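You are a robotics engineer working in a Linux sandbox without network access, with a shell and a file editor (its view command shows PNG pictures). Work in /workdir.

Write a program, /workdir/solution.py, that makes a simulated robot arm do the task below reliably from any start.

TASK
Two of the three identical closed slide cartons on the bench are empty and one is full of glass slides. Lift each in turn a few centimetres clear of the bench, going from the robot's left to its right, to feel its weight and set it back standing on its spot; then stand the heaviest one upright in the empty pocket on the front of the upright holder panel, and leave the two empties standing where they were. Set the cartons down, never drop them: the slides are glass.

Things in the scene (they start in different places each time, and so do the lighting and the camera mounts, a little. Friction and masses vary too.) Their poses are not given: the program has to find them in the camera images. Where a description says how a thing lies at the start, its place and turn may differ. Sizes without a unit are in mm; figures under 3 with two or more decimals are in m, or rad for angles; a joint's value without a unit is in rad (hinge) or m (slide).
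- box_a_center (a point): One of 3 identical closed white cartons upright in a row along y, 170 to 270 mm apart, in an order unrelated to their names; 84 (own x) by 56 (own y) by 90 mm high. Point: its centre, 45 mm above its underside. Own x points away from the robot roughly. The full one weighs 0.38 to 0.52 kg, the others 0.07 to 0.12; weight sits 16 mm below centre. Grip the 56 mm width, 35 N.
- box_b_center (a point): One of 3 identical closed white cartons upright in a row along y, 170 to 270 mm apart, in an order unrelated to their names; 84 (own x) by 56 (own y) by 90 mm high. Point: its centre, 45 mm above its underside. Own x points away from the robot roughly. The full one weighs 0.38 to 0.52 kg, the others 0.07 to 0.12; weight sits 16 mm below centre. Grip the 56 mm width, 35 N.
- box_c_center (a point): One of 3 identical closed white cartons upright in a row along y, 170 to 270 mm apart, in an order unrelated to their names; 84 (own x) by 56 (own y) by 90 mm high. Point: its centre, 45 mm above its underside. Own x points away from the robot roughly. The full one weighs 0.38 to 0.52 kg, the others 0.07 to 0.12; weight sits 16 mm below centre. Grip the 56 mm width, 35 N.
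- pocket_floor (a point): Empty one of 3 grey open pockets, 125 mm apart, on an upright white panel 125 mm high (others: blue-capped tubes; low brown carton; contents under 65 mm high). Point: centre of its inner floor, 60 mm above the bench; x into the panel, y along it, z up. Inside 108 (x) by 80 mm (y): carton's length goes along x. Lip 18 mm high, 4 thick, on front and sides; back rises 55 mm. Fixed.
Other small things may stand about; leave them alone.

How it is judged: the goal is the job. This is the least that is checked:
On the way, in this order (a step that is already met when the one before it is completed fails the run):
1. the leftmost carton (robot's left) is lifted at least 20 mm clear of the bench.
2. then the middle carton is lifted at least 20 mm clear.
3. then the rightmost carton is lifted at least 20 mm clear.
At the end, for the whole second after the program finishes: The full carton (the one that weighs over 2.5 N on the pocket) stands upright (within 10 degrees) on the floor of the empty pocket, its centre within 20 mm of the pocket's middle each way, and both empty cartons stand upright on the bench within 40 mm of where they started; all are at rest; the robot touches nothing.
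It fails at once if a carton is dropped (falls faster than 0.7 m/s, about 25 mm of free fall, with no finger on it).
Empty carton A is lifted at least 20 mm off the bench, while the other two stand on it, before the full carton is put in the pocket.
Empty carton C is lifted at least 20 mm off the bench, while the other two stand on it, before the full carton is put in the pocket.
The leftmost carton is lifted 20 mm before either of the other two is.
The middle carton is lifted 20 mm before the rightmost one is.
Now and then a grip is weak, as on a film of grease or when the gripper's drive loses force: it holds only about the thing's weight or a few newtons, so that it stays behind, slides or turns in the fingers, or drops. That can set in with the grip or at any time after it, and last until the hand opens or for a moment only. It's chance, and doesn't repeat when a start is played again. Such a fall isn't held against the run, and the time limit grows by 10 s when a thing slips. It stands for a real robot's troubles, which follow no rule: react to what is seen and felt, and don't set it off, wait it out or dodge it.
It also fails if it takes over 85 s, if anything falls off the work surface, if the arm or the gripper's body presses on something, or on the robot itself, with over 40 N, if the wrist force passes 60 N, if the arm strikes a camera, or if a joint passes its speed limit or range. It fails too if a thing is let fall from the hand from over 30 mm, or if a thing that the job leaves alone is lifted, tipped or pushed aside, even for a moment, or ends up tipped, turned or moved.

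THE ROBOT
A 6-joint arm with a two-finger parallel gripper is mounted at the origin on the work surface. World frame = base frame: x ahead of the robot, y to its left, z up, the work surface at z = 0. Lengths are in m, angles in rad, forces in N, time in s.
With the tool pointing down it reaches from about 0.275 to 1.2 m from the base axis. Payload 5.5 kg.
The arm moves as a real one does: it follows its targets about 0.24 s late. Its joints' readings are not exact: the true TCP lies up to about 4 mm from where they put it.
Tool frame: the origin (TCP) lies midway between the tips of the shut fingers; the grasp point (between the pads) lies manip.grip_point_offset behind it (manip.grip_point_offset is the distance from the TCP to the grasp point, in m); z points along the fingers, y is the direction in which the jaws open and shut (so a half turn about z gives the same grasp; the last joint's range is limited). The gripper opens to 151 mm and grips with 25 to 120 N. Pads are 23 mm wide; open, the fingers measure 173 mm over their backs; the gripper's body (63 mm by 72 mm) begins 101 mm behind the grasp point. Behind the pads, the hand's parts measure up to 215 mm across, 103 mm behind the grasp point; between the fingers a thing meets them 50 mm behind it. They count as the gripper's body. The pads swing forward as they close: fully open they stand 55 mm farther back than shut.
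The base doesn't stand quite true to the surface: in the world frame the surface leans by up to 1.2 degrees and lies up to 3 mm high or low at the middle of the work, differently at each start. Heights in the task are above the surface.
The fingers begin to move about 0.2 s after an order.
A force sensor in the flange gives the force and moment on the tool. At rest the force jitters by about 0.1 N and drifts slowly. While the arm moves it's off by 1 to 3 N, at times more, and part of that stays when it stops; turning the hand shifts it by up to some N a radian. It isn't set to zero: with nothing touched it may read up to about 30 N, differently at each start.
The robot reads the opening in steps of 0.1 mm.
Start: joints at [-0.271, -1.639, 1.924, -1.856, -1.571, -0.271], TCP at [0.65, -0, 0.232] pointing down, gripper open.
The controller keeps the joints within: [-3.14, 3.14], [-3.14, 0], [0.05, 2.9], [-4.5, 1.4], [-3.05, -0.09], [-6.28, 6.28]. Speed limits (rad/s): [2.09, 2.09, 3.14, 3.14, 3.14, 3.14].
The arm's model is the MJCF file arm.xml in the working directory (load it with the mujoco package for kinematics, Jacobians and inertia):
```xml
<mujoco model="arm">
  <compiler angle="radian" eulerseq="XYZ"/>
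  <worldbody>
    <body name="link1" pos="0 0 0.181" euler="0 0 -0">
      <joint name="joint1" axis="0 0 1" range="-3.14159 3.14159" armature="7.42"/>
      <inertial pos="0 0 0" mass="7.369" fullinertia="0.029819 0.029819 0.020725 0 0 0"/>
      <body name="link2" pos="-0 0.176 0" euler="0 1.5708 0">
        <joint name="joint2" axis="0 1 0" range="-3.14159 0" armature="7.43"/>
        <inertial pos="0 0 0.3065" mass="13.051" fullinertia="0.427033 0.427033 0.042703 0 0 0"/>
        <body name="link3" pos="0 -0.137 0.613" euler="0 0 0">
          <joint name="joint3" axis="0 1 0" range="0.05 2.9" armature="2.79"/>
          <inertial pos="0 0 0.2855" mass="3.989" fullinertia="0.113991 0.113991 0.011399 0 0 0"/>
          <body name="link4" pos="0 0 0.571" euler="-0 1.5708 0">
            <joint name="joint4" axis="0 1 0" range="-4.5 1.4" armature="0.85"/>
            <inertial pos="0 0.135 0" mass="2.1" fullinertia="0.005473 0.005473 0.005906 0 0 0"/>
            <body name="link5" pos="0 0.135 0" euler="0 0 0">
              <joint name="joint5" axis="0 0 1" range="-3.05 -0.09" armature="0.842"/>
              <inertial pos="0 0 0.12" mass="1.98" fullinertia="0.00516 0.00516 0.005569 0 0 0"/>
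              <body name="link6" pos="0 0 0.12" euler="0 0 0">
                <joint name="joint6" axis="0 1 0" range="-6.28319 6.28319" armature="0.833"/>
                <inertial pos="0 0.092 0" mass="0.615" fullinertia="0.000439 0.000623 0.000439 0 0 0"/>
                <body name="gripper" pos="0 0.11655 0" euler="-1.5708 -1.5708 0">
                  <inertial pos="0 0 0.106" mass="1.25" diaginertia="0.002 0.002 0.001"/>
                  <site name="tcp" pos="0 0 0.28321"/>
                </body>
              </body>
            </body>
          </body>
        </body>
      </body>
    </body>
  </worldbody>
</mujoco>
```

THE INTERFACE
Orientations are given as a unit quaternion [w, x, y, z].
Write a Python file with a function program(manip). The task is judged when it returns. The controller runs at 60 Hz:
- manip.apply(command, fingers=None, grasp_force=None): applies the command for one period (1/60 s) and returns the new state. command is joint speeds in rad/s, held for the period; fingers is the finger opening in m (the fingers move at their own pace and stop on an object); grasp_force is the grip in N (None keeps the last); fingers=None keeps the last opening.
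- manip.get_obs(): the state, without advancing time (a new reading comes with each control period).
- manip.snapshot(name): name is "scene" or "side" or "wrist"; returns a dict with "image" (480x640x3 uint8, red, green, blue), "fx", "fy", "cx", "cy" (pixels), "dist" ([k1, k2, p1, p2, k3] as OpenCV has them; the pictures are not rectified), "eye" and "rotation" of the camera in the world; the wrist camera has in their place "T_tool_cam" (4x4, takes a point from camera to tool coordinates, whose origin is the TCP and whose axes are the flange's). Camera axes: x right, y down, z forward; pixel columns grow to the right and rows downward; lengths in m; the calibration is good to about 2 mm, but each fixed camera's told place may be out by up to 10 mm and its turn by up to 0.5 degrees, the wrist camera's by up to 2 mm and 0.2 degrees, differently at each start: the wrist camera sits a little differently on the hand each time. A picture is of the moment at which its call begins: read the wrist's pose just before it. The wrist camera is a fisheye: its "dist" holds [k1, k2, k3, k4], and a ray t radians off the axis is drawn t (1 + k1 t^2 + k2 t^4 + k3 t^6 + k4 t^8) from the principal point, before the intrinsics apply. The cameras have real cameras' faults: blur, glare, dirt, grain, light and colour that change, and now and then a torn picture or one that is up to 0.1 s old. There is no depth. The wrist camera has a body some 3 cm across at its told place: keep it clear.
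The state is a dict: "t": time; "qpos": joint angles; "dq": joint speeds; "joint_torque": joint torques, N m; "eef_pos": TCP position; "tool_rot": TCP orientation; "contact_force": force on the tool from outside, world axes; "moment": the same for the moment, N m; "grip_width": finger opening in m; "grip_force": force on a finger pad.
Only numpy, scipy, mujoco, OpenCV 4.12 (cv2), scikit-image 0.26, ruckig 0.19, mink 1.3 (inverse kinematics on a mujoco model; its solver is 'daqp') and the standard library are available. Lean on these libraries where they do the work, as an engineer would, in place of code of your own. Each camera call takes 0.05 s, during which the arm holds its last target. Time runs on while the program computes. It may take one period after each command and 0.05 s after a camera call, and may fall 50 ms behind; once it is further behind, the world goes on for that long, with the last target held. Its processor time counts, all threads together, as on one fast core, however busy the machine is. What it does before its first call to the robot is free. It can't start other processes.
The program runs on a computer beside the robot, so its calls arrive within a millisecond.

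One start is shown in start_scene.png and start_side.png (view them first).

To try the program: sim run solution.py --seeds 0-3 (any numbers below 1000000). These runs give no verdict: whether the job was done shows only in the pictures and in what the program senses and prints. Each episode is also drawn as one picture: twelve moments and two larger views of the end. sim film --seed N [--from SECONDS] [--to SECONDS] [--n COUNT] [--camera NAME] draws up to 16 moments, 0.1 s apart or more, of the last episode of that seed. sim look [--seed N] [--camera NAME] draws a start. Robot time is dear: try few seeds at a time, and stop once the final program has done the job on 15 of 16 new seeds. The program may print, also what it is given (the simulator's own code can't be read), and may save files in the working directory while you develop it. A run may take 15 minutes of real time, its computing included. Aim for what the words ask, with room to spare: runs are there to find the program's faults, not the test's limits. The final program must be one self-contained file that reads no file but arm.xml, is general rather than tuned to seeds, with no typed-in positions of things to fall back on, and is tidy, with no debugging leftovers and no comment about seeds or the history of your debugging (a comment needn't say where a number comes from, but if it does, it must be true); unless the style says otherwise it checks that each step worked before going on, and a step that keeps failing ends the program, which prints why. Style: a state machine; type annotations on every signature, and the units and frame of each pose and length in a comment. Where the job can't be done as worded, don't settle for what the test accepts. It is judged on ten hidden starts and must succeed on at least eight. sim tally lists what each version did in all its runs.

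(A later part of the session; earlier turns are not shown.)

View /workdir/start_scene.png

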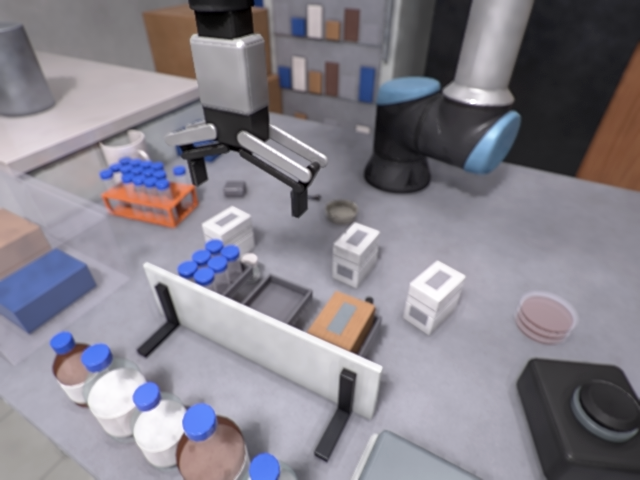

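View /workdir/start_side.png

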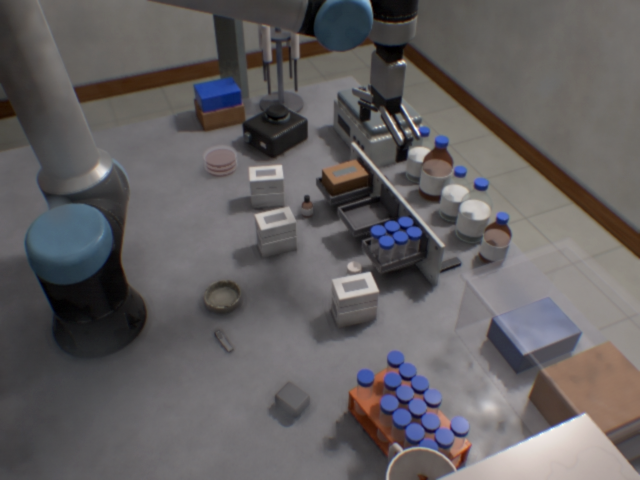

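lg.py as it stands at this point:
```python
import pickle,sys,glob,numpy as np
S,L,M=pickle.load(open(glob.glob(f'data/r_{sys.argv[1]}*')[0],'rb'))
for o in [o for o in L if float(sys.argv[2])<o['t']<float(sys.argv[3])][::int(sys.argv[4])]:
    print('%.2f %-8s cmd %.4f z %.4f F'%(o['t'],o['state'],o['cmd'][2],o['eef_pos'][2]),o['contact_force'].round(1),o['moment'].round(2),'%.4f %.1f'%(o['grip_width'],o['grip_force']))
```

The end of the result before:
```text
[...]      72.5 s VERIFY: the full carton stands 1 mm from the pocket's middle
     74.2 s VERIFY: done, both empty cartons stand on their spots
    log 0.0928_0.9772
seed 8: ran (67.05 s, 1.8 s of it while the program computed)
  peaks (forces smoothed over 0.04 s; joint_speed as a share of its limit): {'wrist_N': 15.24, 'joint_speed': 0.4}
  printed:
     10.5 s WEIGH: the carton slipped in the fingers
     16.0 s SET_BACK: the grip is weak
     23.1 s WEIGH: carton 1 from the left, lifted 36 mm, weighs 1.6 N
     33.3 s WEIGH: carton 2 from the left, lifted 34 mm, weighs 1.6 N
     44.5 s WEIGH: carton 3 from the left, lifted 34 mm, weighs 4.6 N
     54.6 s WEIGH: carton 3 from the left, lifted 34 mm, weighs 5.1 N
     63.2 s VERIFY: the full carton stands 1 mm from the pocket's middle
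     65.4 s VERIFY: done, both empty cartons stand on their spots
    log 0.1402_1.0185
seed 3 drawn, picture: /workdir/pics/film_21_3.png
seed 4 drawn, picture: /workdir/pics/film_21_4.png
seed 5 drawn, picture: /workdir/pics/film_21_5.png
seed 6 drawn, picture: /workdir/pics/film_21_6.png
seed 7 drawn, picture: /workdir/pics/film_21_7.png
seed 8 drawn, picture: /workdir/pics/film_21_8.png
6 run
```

```bash
cd /workdir; cat > w.py <<'E'
import pickle,glob,itertools,numpy as np
for f in sorted(glob.glob('data/r_*')):
    S,L,M=pickle.load(open(f,'rb'))
    G=[(k,list(g)) for k,g in itertools.groupby(L,lambda o:o['state'])]
    F=lambda g:np.mean([o['contact_force'][2] for o in g])
    print(f)
    for i,(k,g) in enumerate(G):
        if k=='WEIGH':
            gr=G[i-1][1]; t=F([o for o in gr if o['grip_width']>.07][-20:])
            n=G[i+1][1]; op=[o for o in n if o['grip_width']>.07][:12]
            allg=g+n+(G[i+2][1] if G[i+1][0]=='CARRY' else [])
            weak=[(round(o['t']-g[0]['t'],2),round(o['grip_force'],1)) for o in allg if 0<o['grip_force']<25 and o['grip_width']<.0565]
            print('  t %.1f hover %.2f hang %.2f after %.2f hover2 %.2f'%(g[0]['t'],F(gr[:3])-t,F(g[-18:])-t,F(op)-t if op else 0,F(n[-6:])-t), weak[:1],weak[-1:],len(weak))
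E
python w.py; python lg.py 0.1005 9.4 13.5 5;echo; python lg.py 0.0928 9.4 12 6; echo;python lg.py 0.0928 32.3 34.6 5
```

```text
data/r_0.0809_0.9596.pkl
  t 9.7 hover 0.13 hang -1.45 after -0.07 hover2 0.00 [] [] 0
  t 20.1 hover -0.35 hang -1.88 after -0.23 hover2 -0.87 [] [] 0
  t 30.5 hover -1.19 hang -5.07 after -0.64 hover2 -0.79 [] [] 0
  t 40.5 hover -0.96 hang -5.17 after 0.00 hover2 -4.65 [] [] 0
data/r_0.0928_0.9772.pkl
  t 9.7 hover 0.59 hang -0.55 after 0.19 hover2 0.25 [(0.12, 15.7)] [(7.17, 5.5)] 406
  t 22.4 hover -0.57 hang -2.00 after 0.27 hover2 0.25 [] [] 0
  t 32.5 hover -0.72 hang -3.00 after -0.87 hover2 -0.65 [(0.22, 24.5)] [(2.3, 24.7)] 110
  t 40.1 hover -0.44 hang -5.15 after -0.07 hover2 -0.90 [] [] 0
  t 51.3 hover -0.84 hang -1.29 after -0.77 hover2 -0.32 [] [] 0
  t 62.0 hover 0.61 hang -4.28 after 0.00 hover2 -4.57 [] [] 0
data/r_0.1005_0.9781.pkl
  t 9.6 hover -0.38 hang -3.41 after -0.69 hover2 -0.94 [(0.6, 24.4)] [(2.18, 0.0)] 9
  t 17.2 hover -0.66 hang -5.38 after 0.26 hover2 0.04 [] [] 0
  t 28.3 hover -0.47 hang -1.57 after 0.05 hover2 -0.15 [] [] 0
  t 38.4 hover -0.16 hang -1.23 after 0.10 hover2 -0.08 [] [] 0
  t 49.2 hover -0.34 hang -5.58 after 0.00 hover2 -5.32 [] [] 0
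data/r_0.1146_0.9968.pkl
  t 9.5 hover -0.02 hang -1.67 after 0.18 hover2 -0.40 [] [] 0
  t 19.5 hover -0.20 hang -5.12 after 0.79 hover2 0.04 [] [] 0
  t 30.6 hover -0.09 hang -1.85 after -0.11 hover2 -0.46 [] [] 0
data/r_0.1210_0.9649.pkl
  t 9.4 hover -0.06 hang -1.10 after 0.27 hover2 -0.43 [(2.63, 19.9)] [(4.33, 5.8)] 103
  t 20.7 hover -0.77 hang -5.33 after -0.34 hover2 -0.91 [] [] 0
  t 31.2 hover -0.47 hang -1.70 after 0.36 hover2 -0.46 [] [] 0
data/r_0.1334_0.9936.pkl
  t 9.8 hover -0.15 hang -4.68 after 0.20 hover2 -0.55 [] [] 0
  t 20.7 hover -1.08 hang -2.09 after -0.59 hover2 -1.00 [] [] 0
  t 30.9 hover -0.34 hang -1.76 after -0.15 hover2 -0.45 [] [] 0
  t 41.9 hover 0.05 hang -4.70 after 0.00 hover2 -4.85 [] [] 0
data/r_0.1364_0.9954.pkl
  t 9.8 hover -0.21 hang -1.80 after 0.16 hover2 -0.31 [] [] 0
  t 20.4 hover -0.38 hang -1.03 after 0.16 hover2 -0.33 [] [] 0
  t 30.5 hover 0.08 hang -5.25 after 0.05 hover2 -0.48 [] [] 0
data/r_0.1402_1.0185.pkl
  t 9.2 hover -0.34 hang -0.72 after -0.07 hover2 -0.66 [(0.13, 20.0)] [(7.15, 2.8)] 404
  t 21.7 hover -0.80 hang -1.48 after -0.22 hover2 -0.59 [] [] 0
  t 32.0 hover -0.31 hang -1.62 after 0.10 hover2 -0.47 [] [] 0
  t 42.4 hover -0.11 hang -4.51 after 0.60 hover2 0.31 [] [] 0
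  t 52.6 hover -0.19 hang -5.11 after 0.00 hover2 -5.13 [] [] 0
data/r_0.1470_1.0133.pkl
  t 10.0 hover -0.44 hang -1.93 after -0.41 hover2 -0.59 [] [] 0
  t 20.5 hover -0.13 hang -3.92 after -0.20 hover2 -0.25 [] [] 0
  t 31.4 hover 0.64 hang -1.87 after 0.29 hover2 -0.63 [] [] 0
  t 41.8 hover -0.62 hang -4.19 after 0.00 hover2 -4.00 [] [] 0
9.42 GRASP    cmd 0.0360 z 0.0362 F [ -9.  -22.4  37.5] [-3.68  4.08  0.26] 0.0557 29.1
9.50 GRASP    cmd 0.0360 z 0.0365 F [  0.7 -13.9   5.8] [-0.78  0.5   0.31] 0.0553 36.0
9.58 WEIGH    cmd 0.0361 z 0.0365 F [  0.4 -13.7   5.9] [-0.77  0.51  0.29] 0.0553 36.0
9.67 WEIGH    cmd 0.0387 z 0.0364 F [  3.7 -12.6   0.4] [-0.44 -0.56  0.26] 0.0552 36.9
9.75 WEIGH    cmd 0.0460 z 0.0367 F [  3.1 -13.   -6.4] [-0.72 -0.31  0.24] 0.0552 36.4
9.83 WEIGH    cmd 0.0544 z 0.0389 F [  2.2 -12.7  -6.2] [-0.67 -0.23  0.24] 0.0552 36.4
9.92 WEIGH    cmd 0.0627 z 0.0435 F [  2.7 -12.4  -7. ] [-0.78 -0.24  0.24] 0.0552 36.4
10.00 WEIGH    cmd 0.0698 z 0.0498 F [  2.1 -13.1  -5.9] [-0.85 -0.23  0.25] 0.0553 31.2
10.08 WEIGH    cmd 0.0720 z 0.0568 F [  2.1 -14.1  -4.9] [-0.98 -0.21  0.24] 0.0553 29.0
10.17 WEIGH    cmd 0.0720 z 0.0629 F [  2.4 -13.5  -4.1] [-1.06 -0.24  0.24] 0.0553 24.4
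10.25 WEIGH    cmd 0.0720 z 0.0669 F [  2.4 -14.2  -4.9] [-1.1  -0.24  0.25] 0.0553 21.8
10.33 WEIGH    cmd 0.0720 z 0.0692 F [  2.8 -13.7  -4.8] [-1.05 -0.29  0.23] 0.0550 28.9
10.42 WEIGH    cmd 0.0720 z 0.0704 F [  2.9 -13.3  -5.3] [-1.02 -0.28  0.24] 0.0549 30.6
10.50 WEIGH    cmd 0.0720 z 0.0711 F [  2.7 -12.6  -5.4] [-1.01 -0.29  0.23] 0.0549 30.7
10.58 WEIGH    cmd 0.0720 z 0.0715 F [  2.9 -13.3  -5.7] [-1.   -0.34  0.23] 0.0549 30.7
10.67 WEIGH    cmd 0.0720 z 0.0716 F [  2.8 -13.1  -5.8] [-0.98 -0.33  0.23] 0.0549 30.7
10.75 WEIGH    cmd 0.0720 z 0.0717 F [  2.9 -13.3  -5.4] [-0.99 -0.32  0.24] 0.0549 30.7
10.83 WEIGH    cmd 0.0720 z 0.0718 F [  2.8 -13.3  -5.5] [-0.98 -0.32  0.24] 0.0549 30.7
10.92 WEIGH    cmd 0.0720 z 0.0718 F [  2.8 -13.2  -5.4] [-0.99 -0.32  0.23] 0.0549 30.7
11.00 WEIGH    cmd 0.0720 z 0.0718 F [  2.9 -13.3  -5.5] [-0.99 -0.32  0.24] 0.0549 30.7
11.23 SET_BACK cmd 0.0719 z 0.0718 F [  2.9 -13.3  -5.5] [-1.   -0.34  0.23] 0.0549 30.7
11.32 SET_BACK cmd 0.0712 z 0.0718 F [  2.8 -13.4  -4.4] [-1.08 -0.21  0.24] 0.0549 30.8
11.40 SET_BACK cmd 0.0705 z 0.0717 F [  1.3 -14.4  -0.4] [-1.53  0.34  0.24] 0.0549 31.2
11.48 SET_BACK cmd 0.0716 z 0.0715 F [  1.6 -14.9   0.7] [-1.67  0.09  0.23] 0.0549 31.4
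11.57 SET_BACK cmd 0.0716 z 0.0714 F [  2.  -14.6  -0.5] [-1.54  0.01  0.23] 0.0549 31.4
11.65 SET_BACK cmd 0.0716 z 0.0715 F [  3.3 -13.9  -2.9] [-1.27 -0.41  0.23] 0.0549 31.1
11.73 SET_BACK cmd 0.0716 z 0.0715 F [  3.5 -13.6  -3.9] [-1.14 -0.56  0.24] 0.0549 31.0
11.82 SET_BACK cmd 0.0716 z 0.0715 F [  2.  -13.1  -2.7] [-0.87 -0.2   0.26] 0.0666 0.0
11.90 SET_BACK cmd 0.0716 z 0.0716 F [  2.2 -13.1  -2.7] [-0.88 -0.2   0.25] 0.0792 0.0
11.98 SET_BACK cmd 0.0716 z 0.0716 F [  2.1 -12.9  -2.8] [-0.87 -0.2   0.24] 0.0800 0.0
12.07 SET_BACK cmd 0.0716 z 0.0716 F [  2.2 -13.   -2.9] [-0.87 -0.21  0.26] 0.0800 0.0
12.15 SET_BACK cmd 0.0733 z 0.0716 F [  2.1 -12.8  -2.6] [-0.89 -0.21  0.26] 0.0800 0.0
12.23 SET_BACK cmd 0.0809 z 0.0720 F [  2.5 -12.7  -3. ] [-0.87 -0.22  0.26] 0.0800 0.0
12.32 SET_BACK cmd 0.0955 z 0.0742 F [  1.4 -12.6  -3.8] [-0.91 -0.2   0.26] 0.0800 0.0
12.40 SET_BACK cmd 0.1156 z 0.0802 F [  3.1 -13.6  -3.3] [-0.92 -0.23  0.25] 0.0800 0.0
12.48 SET_BACK cmd 0.1360 z 0.0910 F [  2.8 -12.5  -4.3] [-0.87 -0.2   0.26] 0.0800 0.0
12.57 SET_BACK cmd 0.1514 z 0.1058 F [  2.8 -13.4  -3.9] [-0.9  -0.22  0.26] 0.0800 0.0
12.65 SET_BACK cmd 0.1598 z 0.1221 F [  2.8 -13.7  -2.9] [-0.9  -0.24  0.25] 0.0800 0.0
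12.73 SET_BACK cmd 0.1620 z 0.1367 F [  2.4 -12.4  -2.4] [-0.89 -0.23  0.26] 0.0800 0.0
12.82 SET_BACK cmd 0.1620 z 0.1475 F [  2.5 -12.7  -1.6] [-0.9  -0.2   0.27] 0.0800 0.0
12.90 SET_BACK cmd 0.1620 z 0.1541 F [  2.5 -12.9  -3. ] [-0.9  -0.28  0.24] 0.0800 0.0
12.98 SET_BACK cmd 0.1620 z 0.1578 F [  2.5 -13.   -2.4] [-0.87 -0.32  0.25] 0.0800 0.0
13.07 SET_BACK cmd 0.1620 z 0.1598 F [  3.1 -13.3  -2.5] [-0.89 -0.29  0.25] 0.0800 0.0
13.15 SET_BACK cmd 0.1620 z 0.1609 F [  1.9 -12.8  -3.2] [-0.93 -0.19  0.25] 0.0800 0.0
13.23 SET_BACK cmd 0.1620 z 0.1615 F [  2.1 -13.   -3. ] [-0.9  -0.19  0.23] 0.0800 0.0
13.32 SET_BACK cmd 0.1620 z 0.1617 F [  3.1 -12.9  -3. ] [-0.9  -0.25  0.21] 0.0800 0.0
13.40 SET_BACK cmd 0.1620 z 0.1619 F [  2.6 -13.   -2.7] [-0.91 -0.22  0.24] 0.0800 0.0
13.48 SET_BACK cmd 0.1620 z 0.1620 F [  2.7 -13.2  -3.1] [-0.92 -0.23  0.24] 0.0800 0.0

9.42 GRASP    cmd 0.0381 z 0.0381 F [  3.2 -10.4   0.6] [-0.23 -0.11 -0.13] 0.0762 0.0
9.52 GRASP    cmd 0.0381 z 0.0381 F [  3.2 -10.5   0.8] [-0.24 -0.09 -0.14] 0.0604 0.0
9.62 GRASP    cmd 0.0381 z 0.0385 F [  3.  -10.2   6.4] [-0.12  0.07 -0.13] 0.0552 36.7
9.72 WEIGH    cmd 0.0382 z 0.0385 F [  2.8 -10.4   6.7] [-0.14  0.11 -0.13] 0.0552 36.7
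9.82 WEIGH    cmd 0.0420 z 0.0384 F [  3.3 -10.5   0.3] [-0.22 -0.08 -0.14] 0.0557 15.7
9.92 WEIGH    cmd 0.0515 z 0.0394 F [  3.8 -10.6   0.1] [-0.18 -0.11 -0.15] 0.0559 5.7
10.02 WEIGH    cmd 0.0615 z 0.0437 F [ 3.6 -9.7 -0.3] [-0.21 -0.09 -0.16] 0.0559 5.5
10.12 WEIGH    cmd 0.0708 z 0.0508 F [  3.6 -10.7  -0.8] [-0.27 -0.08 -0.14] 0.0559 5.5
10.22 WEIGH    cmd 0.0741 z 0.0591 F [  2.5 -10.1  -0.1] [-0.28 -0.07 -0.15] 0.0559 5.0
10.32 WEIGH    cmd 0.0741 z 0.0661 F [  2.9 -10.8   0.4] [-0.3  -0.08 -0.15] 0.0559 4.1
10.42 WEIGH    cmd 0.0741 z 0.0702 F [  2.9 -10.7   1.1] [-0.28 -0.07 -0.15] 0.0559 4.7
10.52 WEIGH    cmd 0.0741 z 0.0723 F [  3.3 -10.4   0.6] [-0.23 -0.07 -0.14] 0.0558 5.5
10.62 WEIGH    cmd 0.0741 z 0.0733 F [  3.5 -10.5   0.7] [-0.22 -0.1  -0.14] 0.0558 5.5
10.72 WEIGH    cmd 0.0741 z 0.0737 F [  3.3 -10.6   0.4] [-0.23 -0.12 -0.16] 0.0558 5.5
10.82 WEIGH    cmd 0.0741 z 0.0739 F [  3.3 -10.6   0.3] [-0.21 -0.11 -0.16] 0.0558 5.5
10.92 WEIGH    cmd 0.0741 z 0.0740 F [  3.5 -10.5   0.2] [-0.22 -0.11 -0.15] 0.0558 5.5
11.02 WEIGH    cmd 0.0741 z 0.0740 F [  3.5 -10.4   0.2] [-0.2  -0.11 -0.15] 0.0558 5.5
11.27 SET_BACK cmd 0.0738 z 0.0741 F [  3.5 -10.6   0.3] [-0.21 -0.1  -0.15] 0.0558 5.5
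11.37 SET_BACK cmd 0.0730 z 0.0740 F [  3.3 -11.    1.3] [-0.32 -0.02 -0.16] 0.0558 5.6
11.47 SET_BACK cmd 0.0722 z 0.0737 F [  3.8 -11.3   1.4] [-0.35 -0.06 -0.16] 0.0558 5.7
11.57 SET_BACK cmd 0.0714 z 0.0731 F [  3.7 -11.8   1.1] [-0.36 -0.09 -0.16] 0.0558 5.8
11.67 SET_BACK cmd 0.0706 z 0.0724 F [  3.7 -11.5   1.6] [-0.33 -0.08 -0.16] 0.0558 5.9
11.77 SET_BACK cmd 0.0698 z 0.0717 F [  3.7 -11.8   1.5] [-0.33 -0.08 -0.17] 0.0558 6.0
11.87 SET_BACK cmd 0.0690 z 0.0709 F [  3.  -11.1   1.6] [-0.32 -0.07 -0.14] 0.0558 6.1
11.97 SET_BACK cmd 0.0682 z 0.0701 F [  3.6 -11.1   1.5] [-0.32 -0.08 -0.15] 0.0558 6.3

32.32 GRASP    cmd 0.0363 z 0.0363 F [  2.9 -10.1   1.3] [-0.21 -0.09 -0.12] 0.0630 0.0
32.40 GRASP    cmd 0.0363 z 0.0366 F [ 1.8 -9.5  5.6] [ 0.45  0.28 -0.1 ] 0.0552 36.1
32.48 GRASP    cmd 0.0363 z 0.0365 F [ 2.2 -9.3  6.8] [ 0.43  0.24 -0.1 ] 0.0552 36.1
32.57 WEIGH    cmd 0.0367 z 0.0365 F [ 3.1 -9.6  3.6] [ 0.17 -0.32 -0.12] 0.0552 36.3
32.65 WEIGH    cmd 0.0415 z 0.0365 F [ 4.  -9.8  0.1] [-0.08 -0.52 -0.15] 0.0552 36.0
32.73 WEIGH    cmd 0.0496 z 0.0374 F [  3.2 -10.6  -2.1] [-0.33 -0.15 -0.14] 0.0554 24.5
32.82 WEIGH    cmd 0.0579 z 0.0408 F [  3.3 -11.   -2.6] [-0.35 -0.08 -0.14] 0.0555 23.7
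32.90 WEIGH    cmd 0.0661 z 0.0462 F [ 2.4 -9.7 -2.1] [-0.24 -0.06 -0.13] 0.0555 23.6
32.98 WEIGH    cmd 0.0715 z 0.0529 F [ 3.2 -9.1 -2.1] [-0.18 -0.05 -0.13] 0.0555 23.0
33.07 WEIGH    cmd 0.0723 z 0.0597 F [  2.7 -10.2   0.2] [-0.12 -0.05 -0.13] 0.0554 18.9
33.15 WEIGH    cmd 0.0723 z 0.0650 F [  3.1 -10.9   0.4] [-0.19 -0.07 -0.12] 0.0554 16.3
33.23 WEIGH    cmd 0.0723 z 0.0682 F [ 3.6 -9.9 -0.3] [-0.23 -0.11 -0.13] 0.0552 22.0
33.32 WEIGH    cmd 0.0723 z 0.0700 F [  3.6 -10.7  -0.8] [-0.32 -0.13 -0.13] 0.0551 23.6
33.40 WEIGH    cmd 0.0723 z 0.0710 F [  3.8 -10.5  -1.2] [-0.37 -0.14 -0.14] 0.0551 23.6
33.48 WEIGH    cmd 0.0723 z 0.0715 F [  3.5 -10.5  -1.2] [-0.41 -0.12 -0.12] 0.0551 23.6
33.57 WEIGH    cmd 0.0723 z 0.0718 F [  3.6 -11.   -1.2] [-0.43 -0.19 -0.13] 0.0550 23.6
33.65 WEIGH    cmd 0.0723 z 0.0720 F [  3.2 -10.6  -1.6] [-0.43 -0.17 -0.13] 0.0550 23.6
33.73 WEIGH    cmd 0.0723 z 0.0720 F [  3.3 -10.8  -1.3] [-0.43 -0.16 -0.14] 0.0550 23.6
33.82 WEIGH    cmd 0.0723 z 0.0721 F [  3.3 -11.   -1.4] [-0.44 -0.17 -0.14] 0.0550 23.6
34.05 SET_BACK cmd 0.0723 z 0.0721 F [  3.4 -10.9  -1.3] [-0.44 -0.15 -0.13] 0.0550 23.6
34.13 SET_BACK cmd 0.0718 z 0.0721 F [  3.1 -10.8  -1.1] [-0.44 -0.15 -0.14] 0.0550 23.6
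34.22 SET_BACK cmd 0.0711 z 0.0721 F [  2.3 -11.    1.3] [-0.4   0.17 -0.14] 0.0550 23.8
34.30 SET_BACK cmd 0.0705 z 0.0719 F [  1.9 -11.9   2.7] [-0.83  0.34 -0.13] 0.0550 24.1
34.38 SET_BACK cmd 0.0698 z 0.0716 F [  2.7 -12.1   3.3] [-0.82  0.06 -0.11] 0.0550 24.3
34.47 SET_BACK cmd 0.0691 z 0.0711 F [  3.  -11.7   3.1] [-0.77 -0.08 -0.12] 0.0550 24.6
34.55 SET_BACK cmd 0.0708 z 0.0705 F [  3.1 -11.9   3.9] [-0.77 -0.13 -0.13] 0.0550 25.0
```

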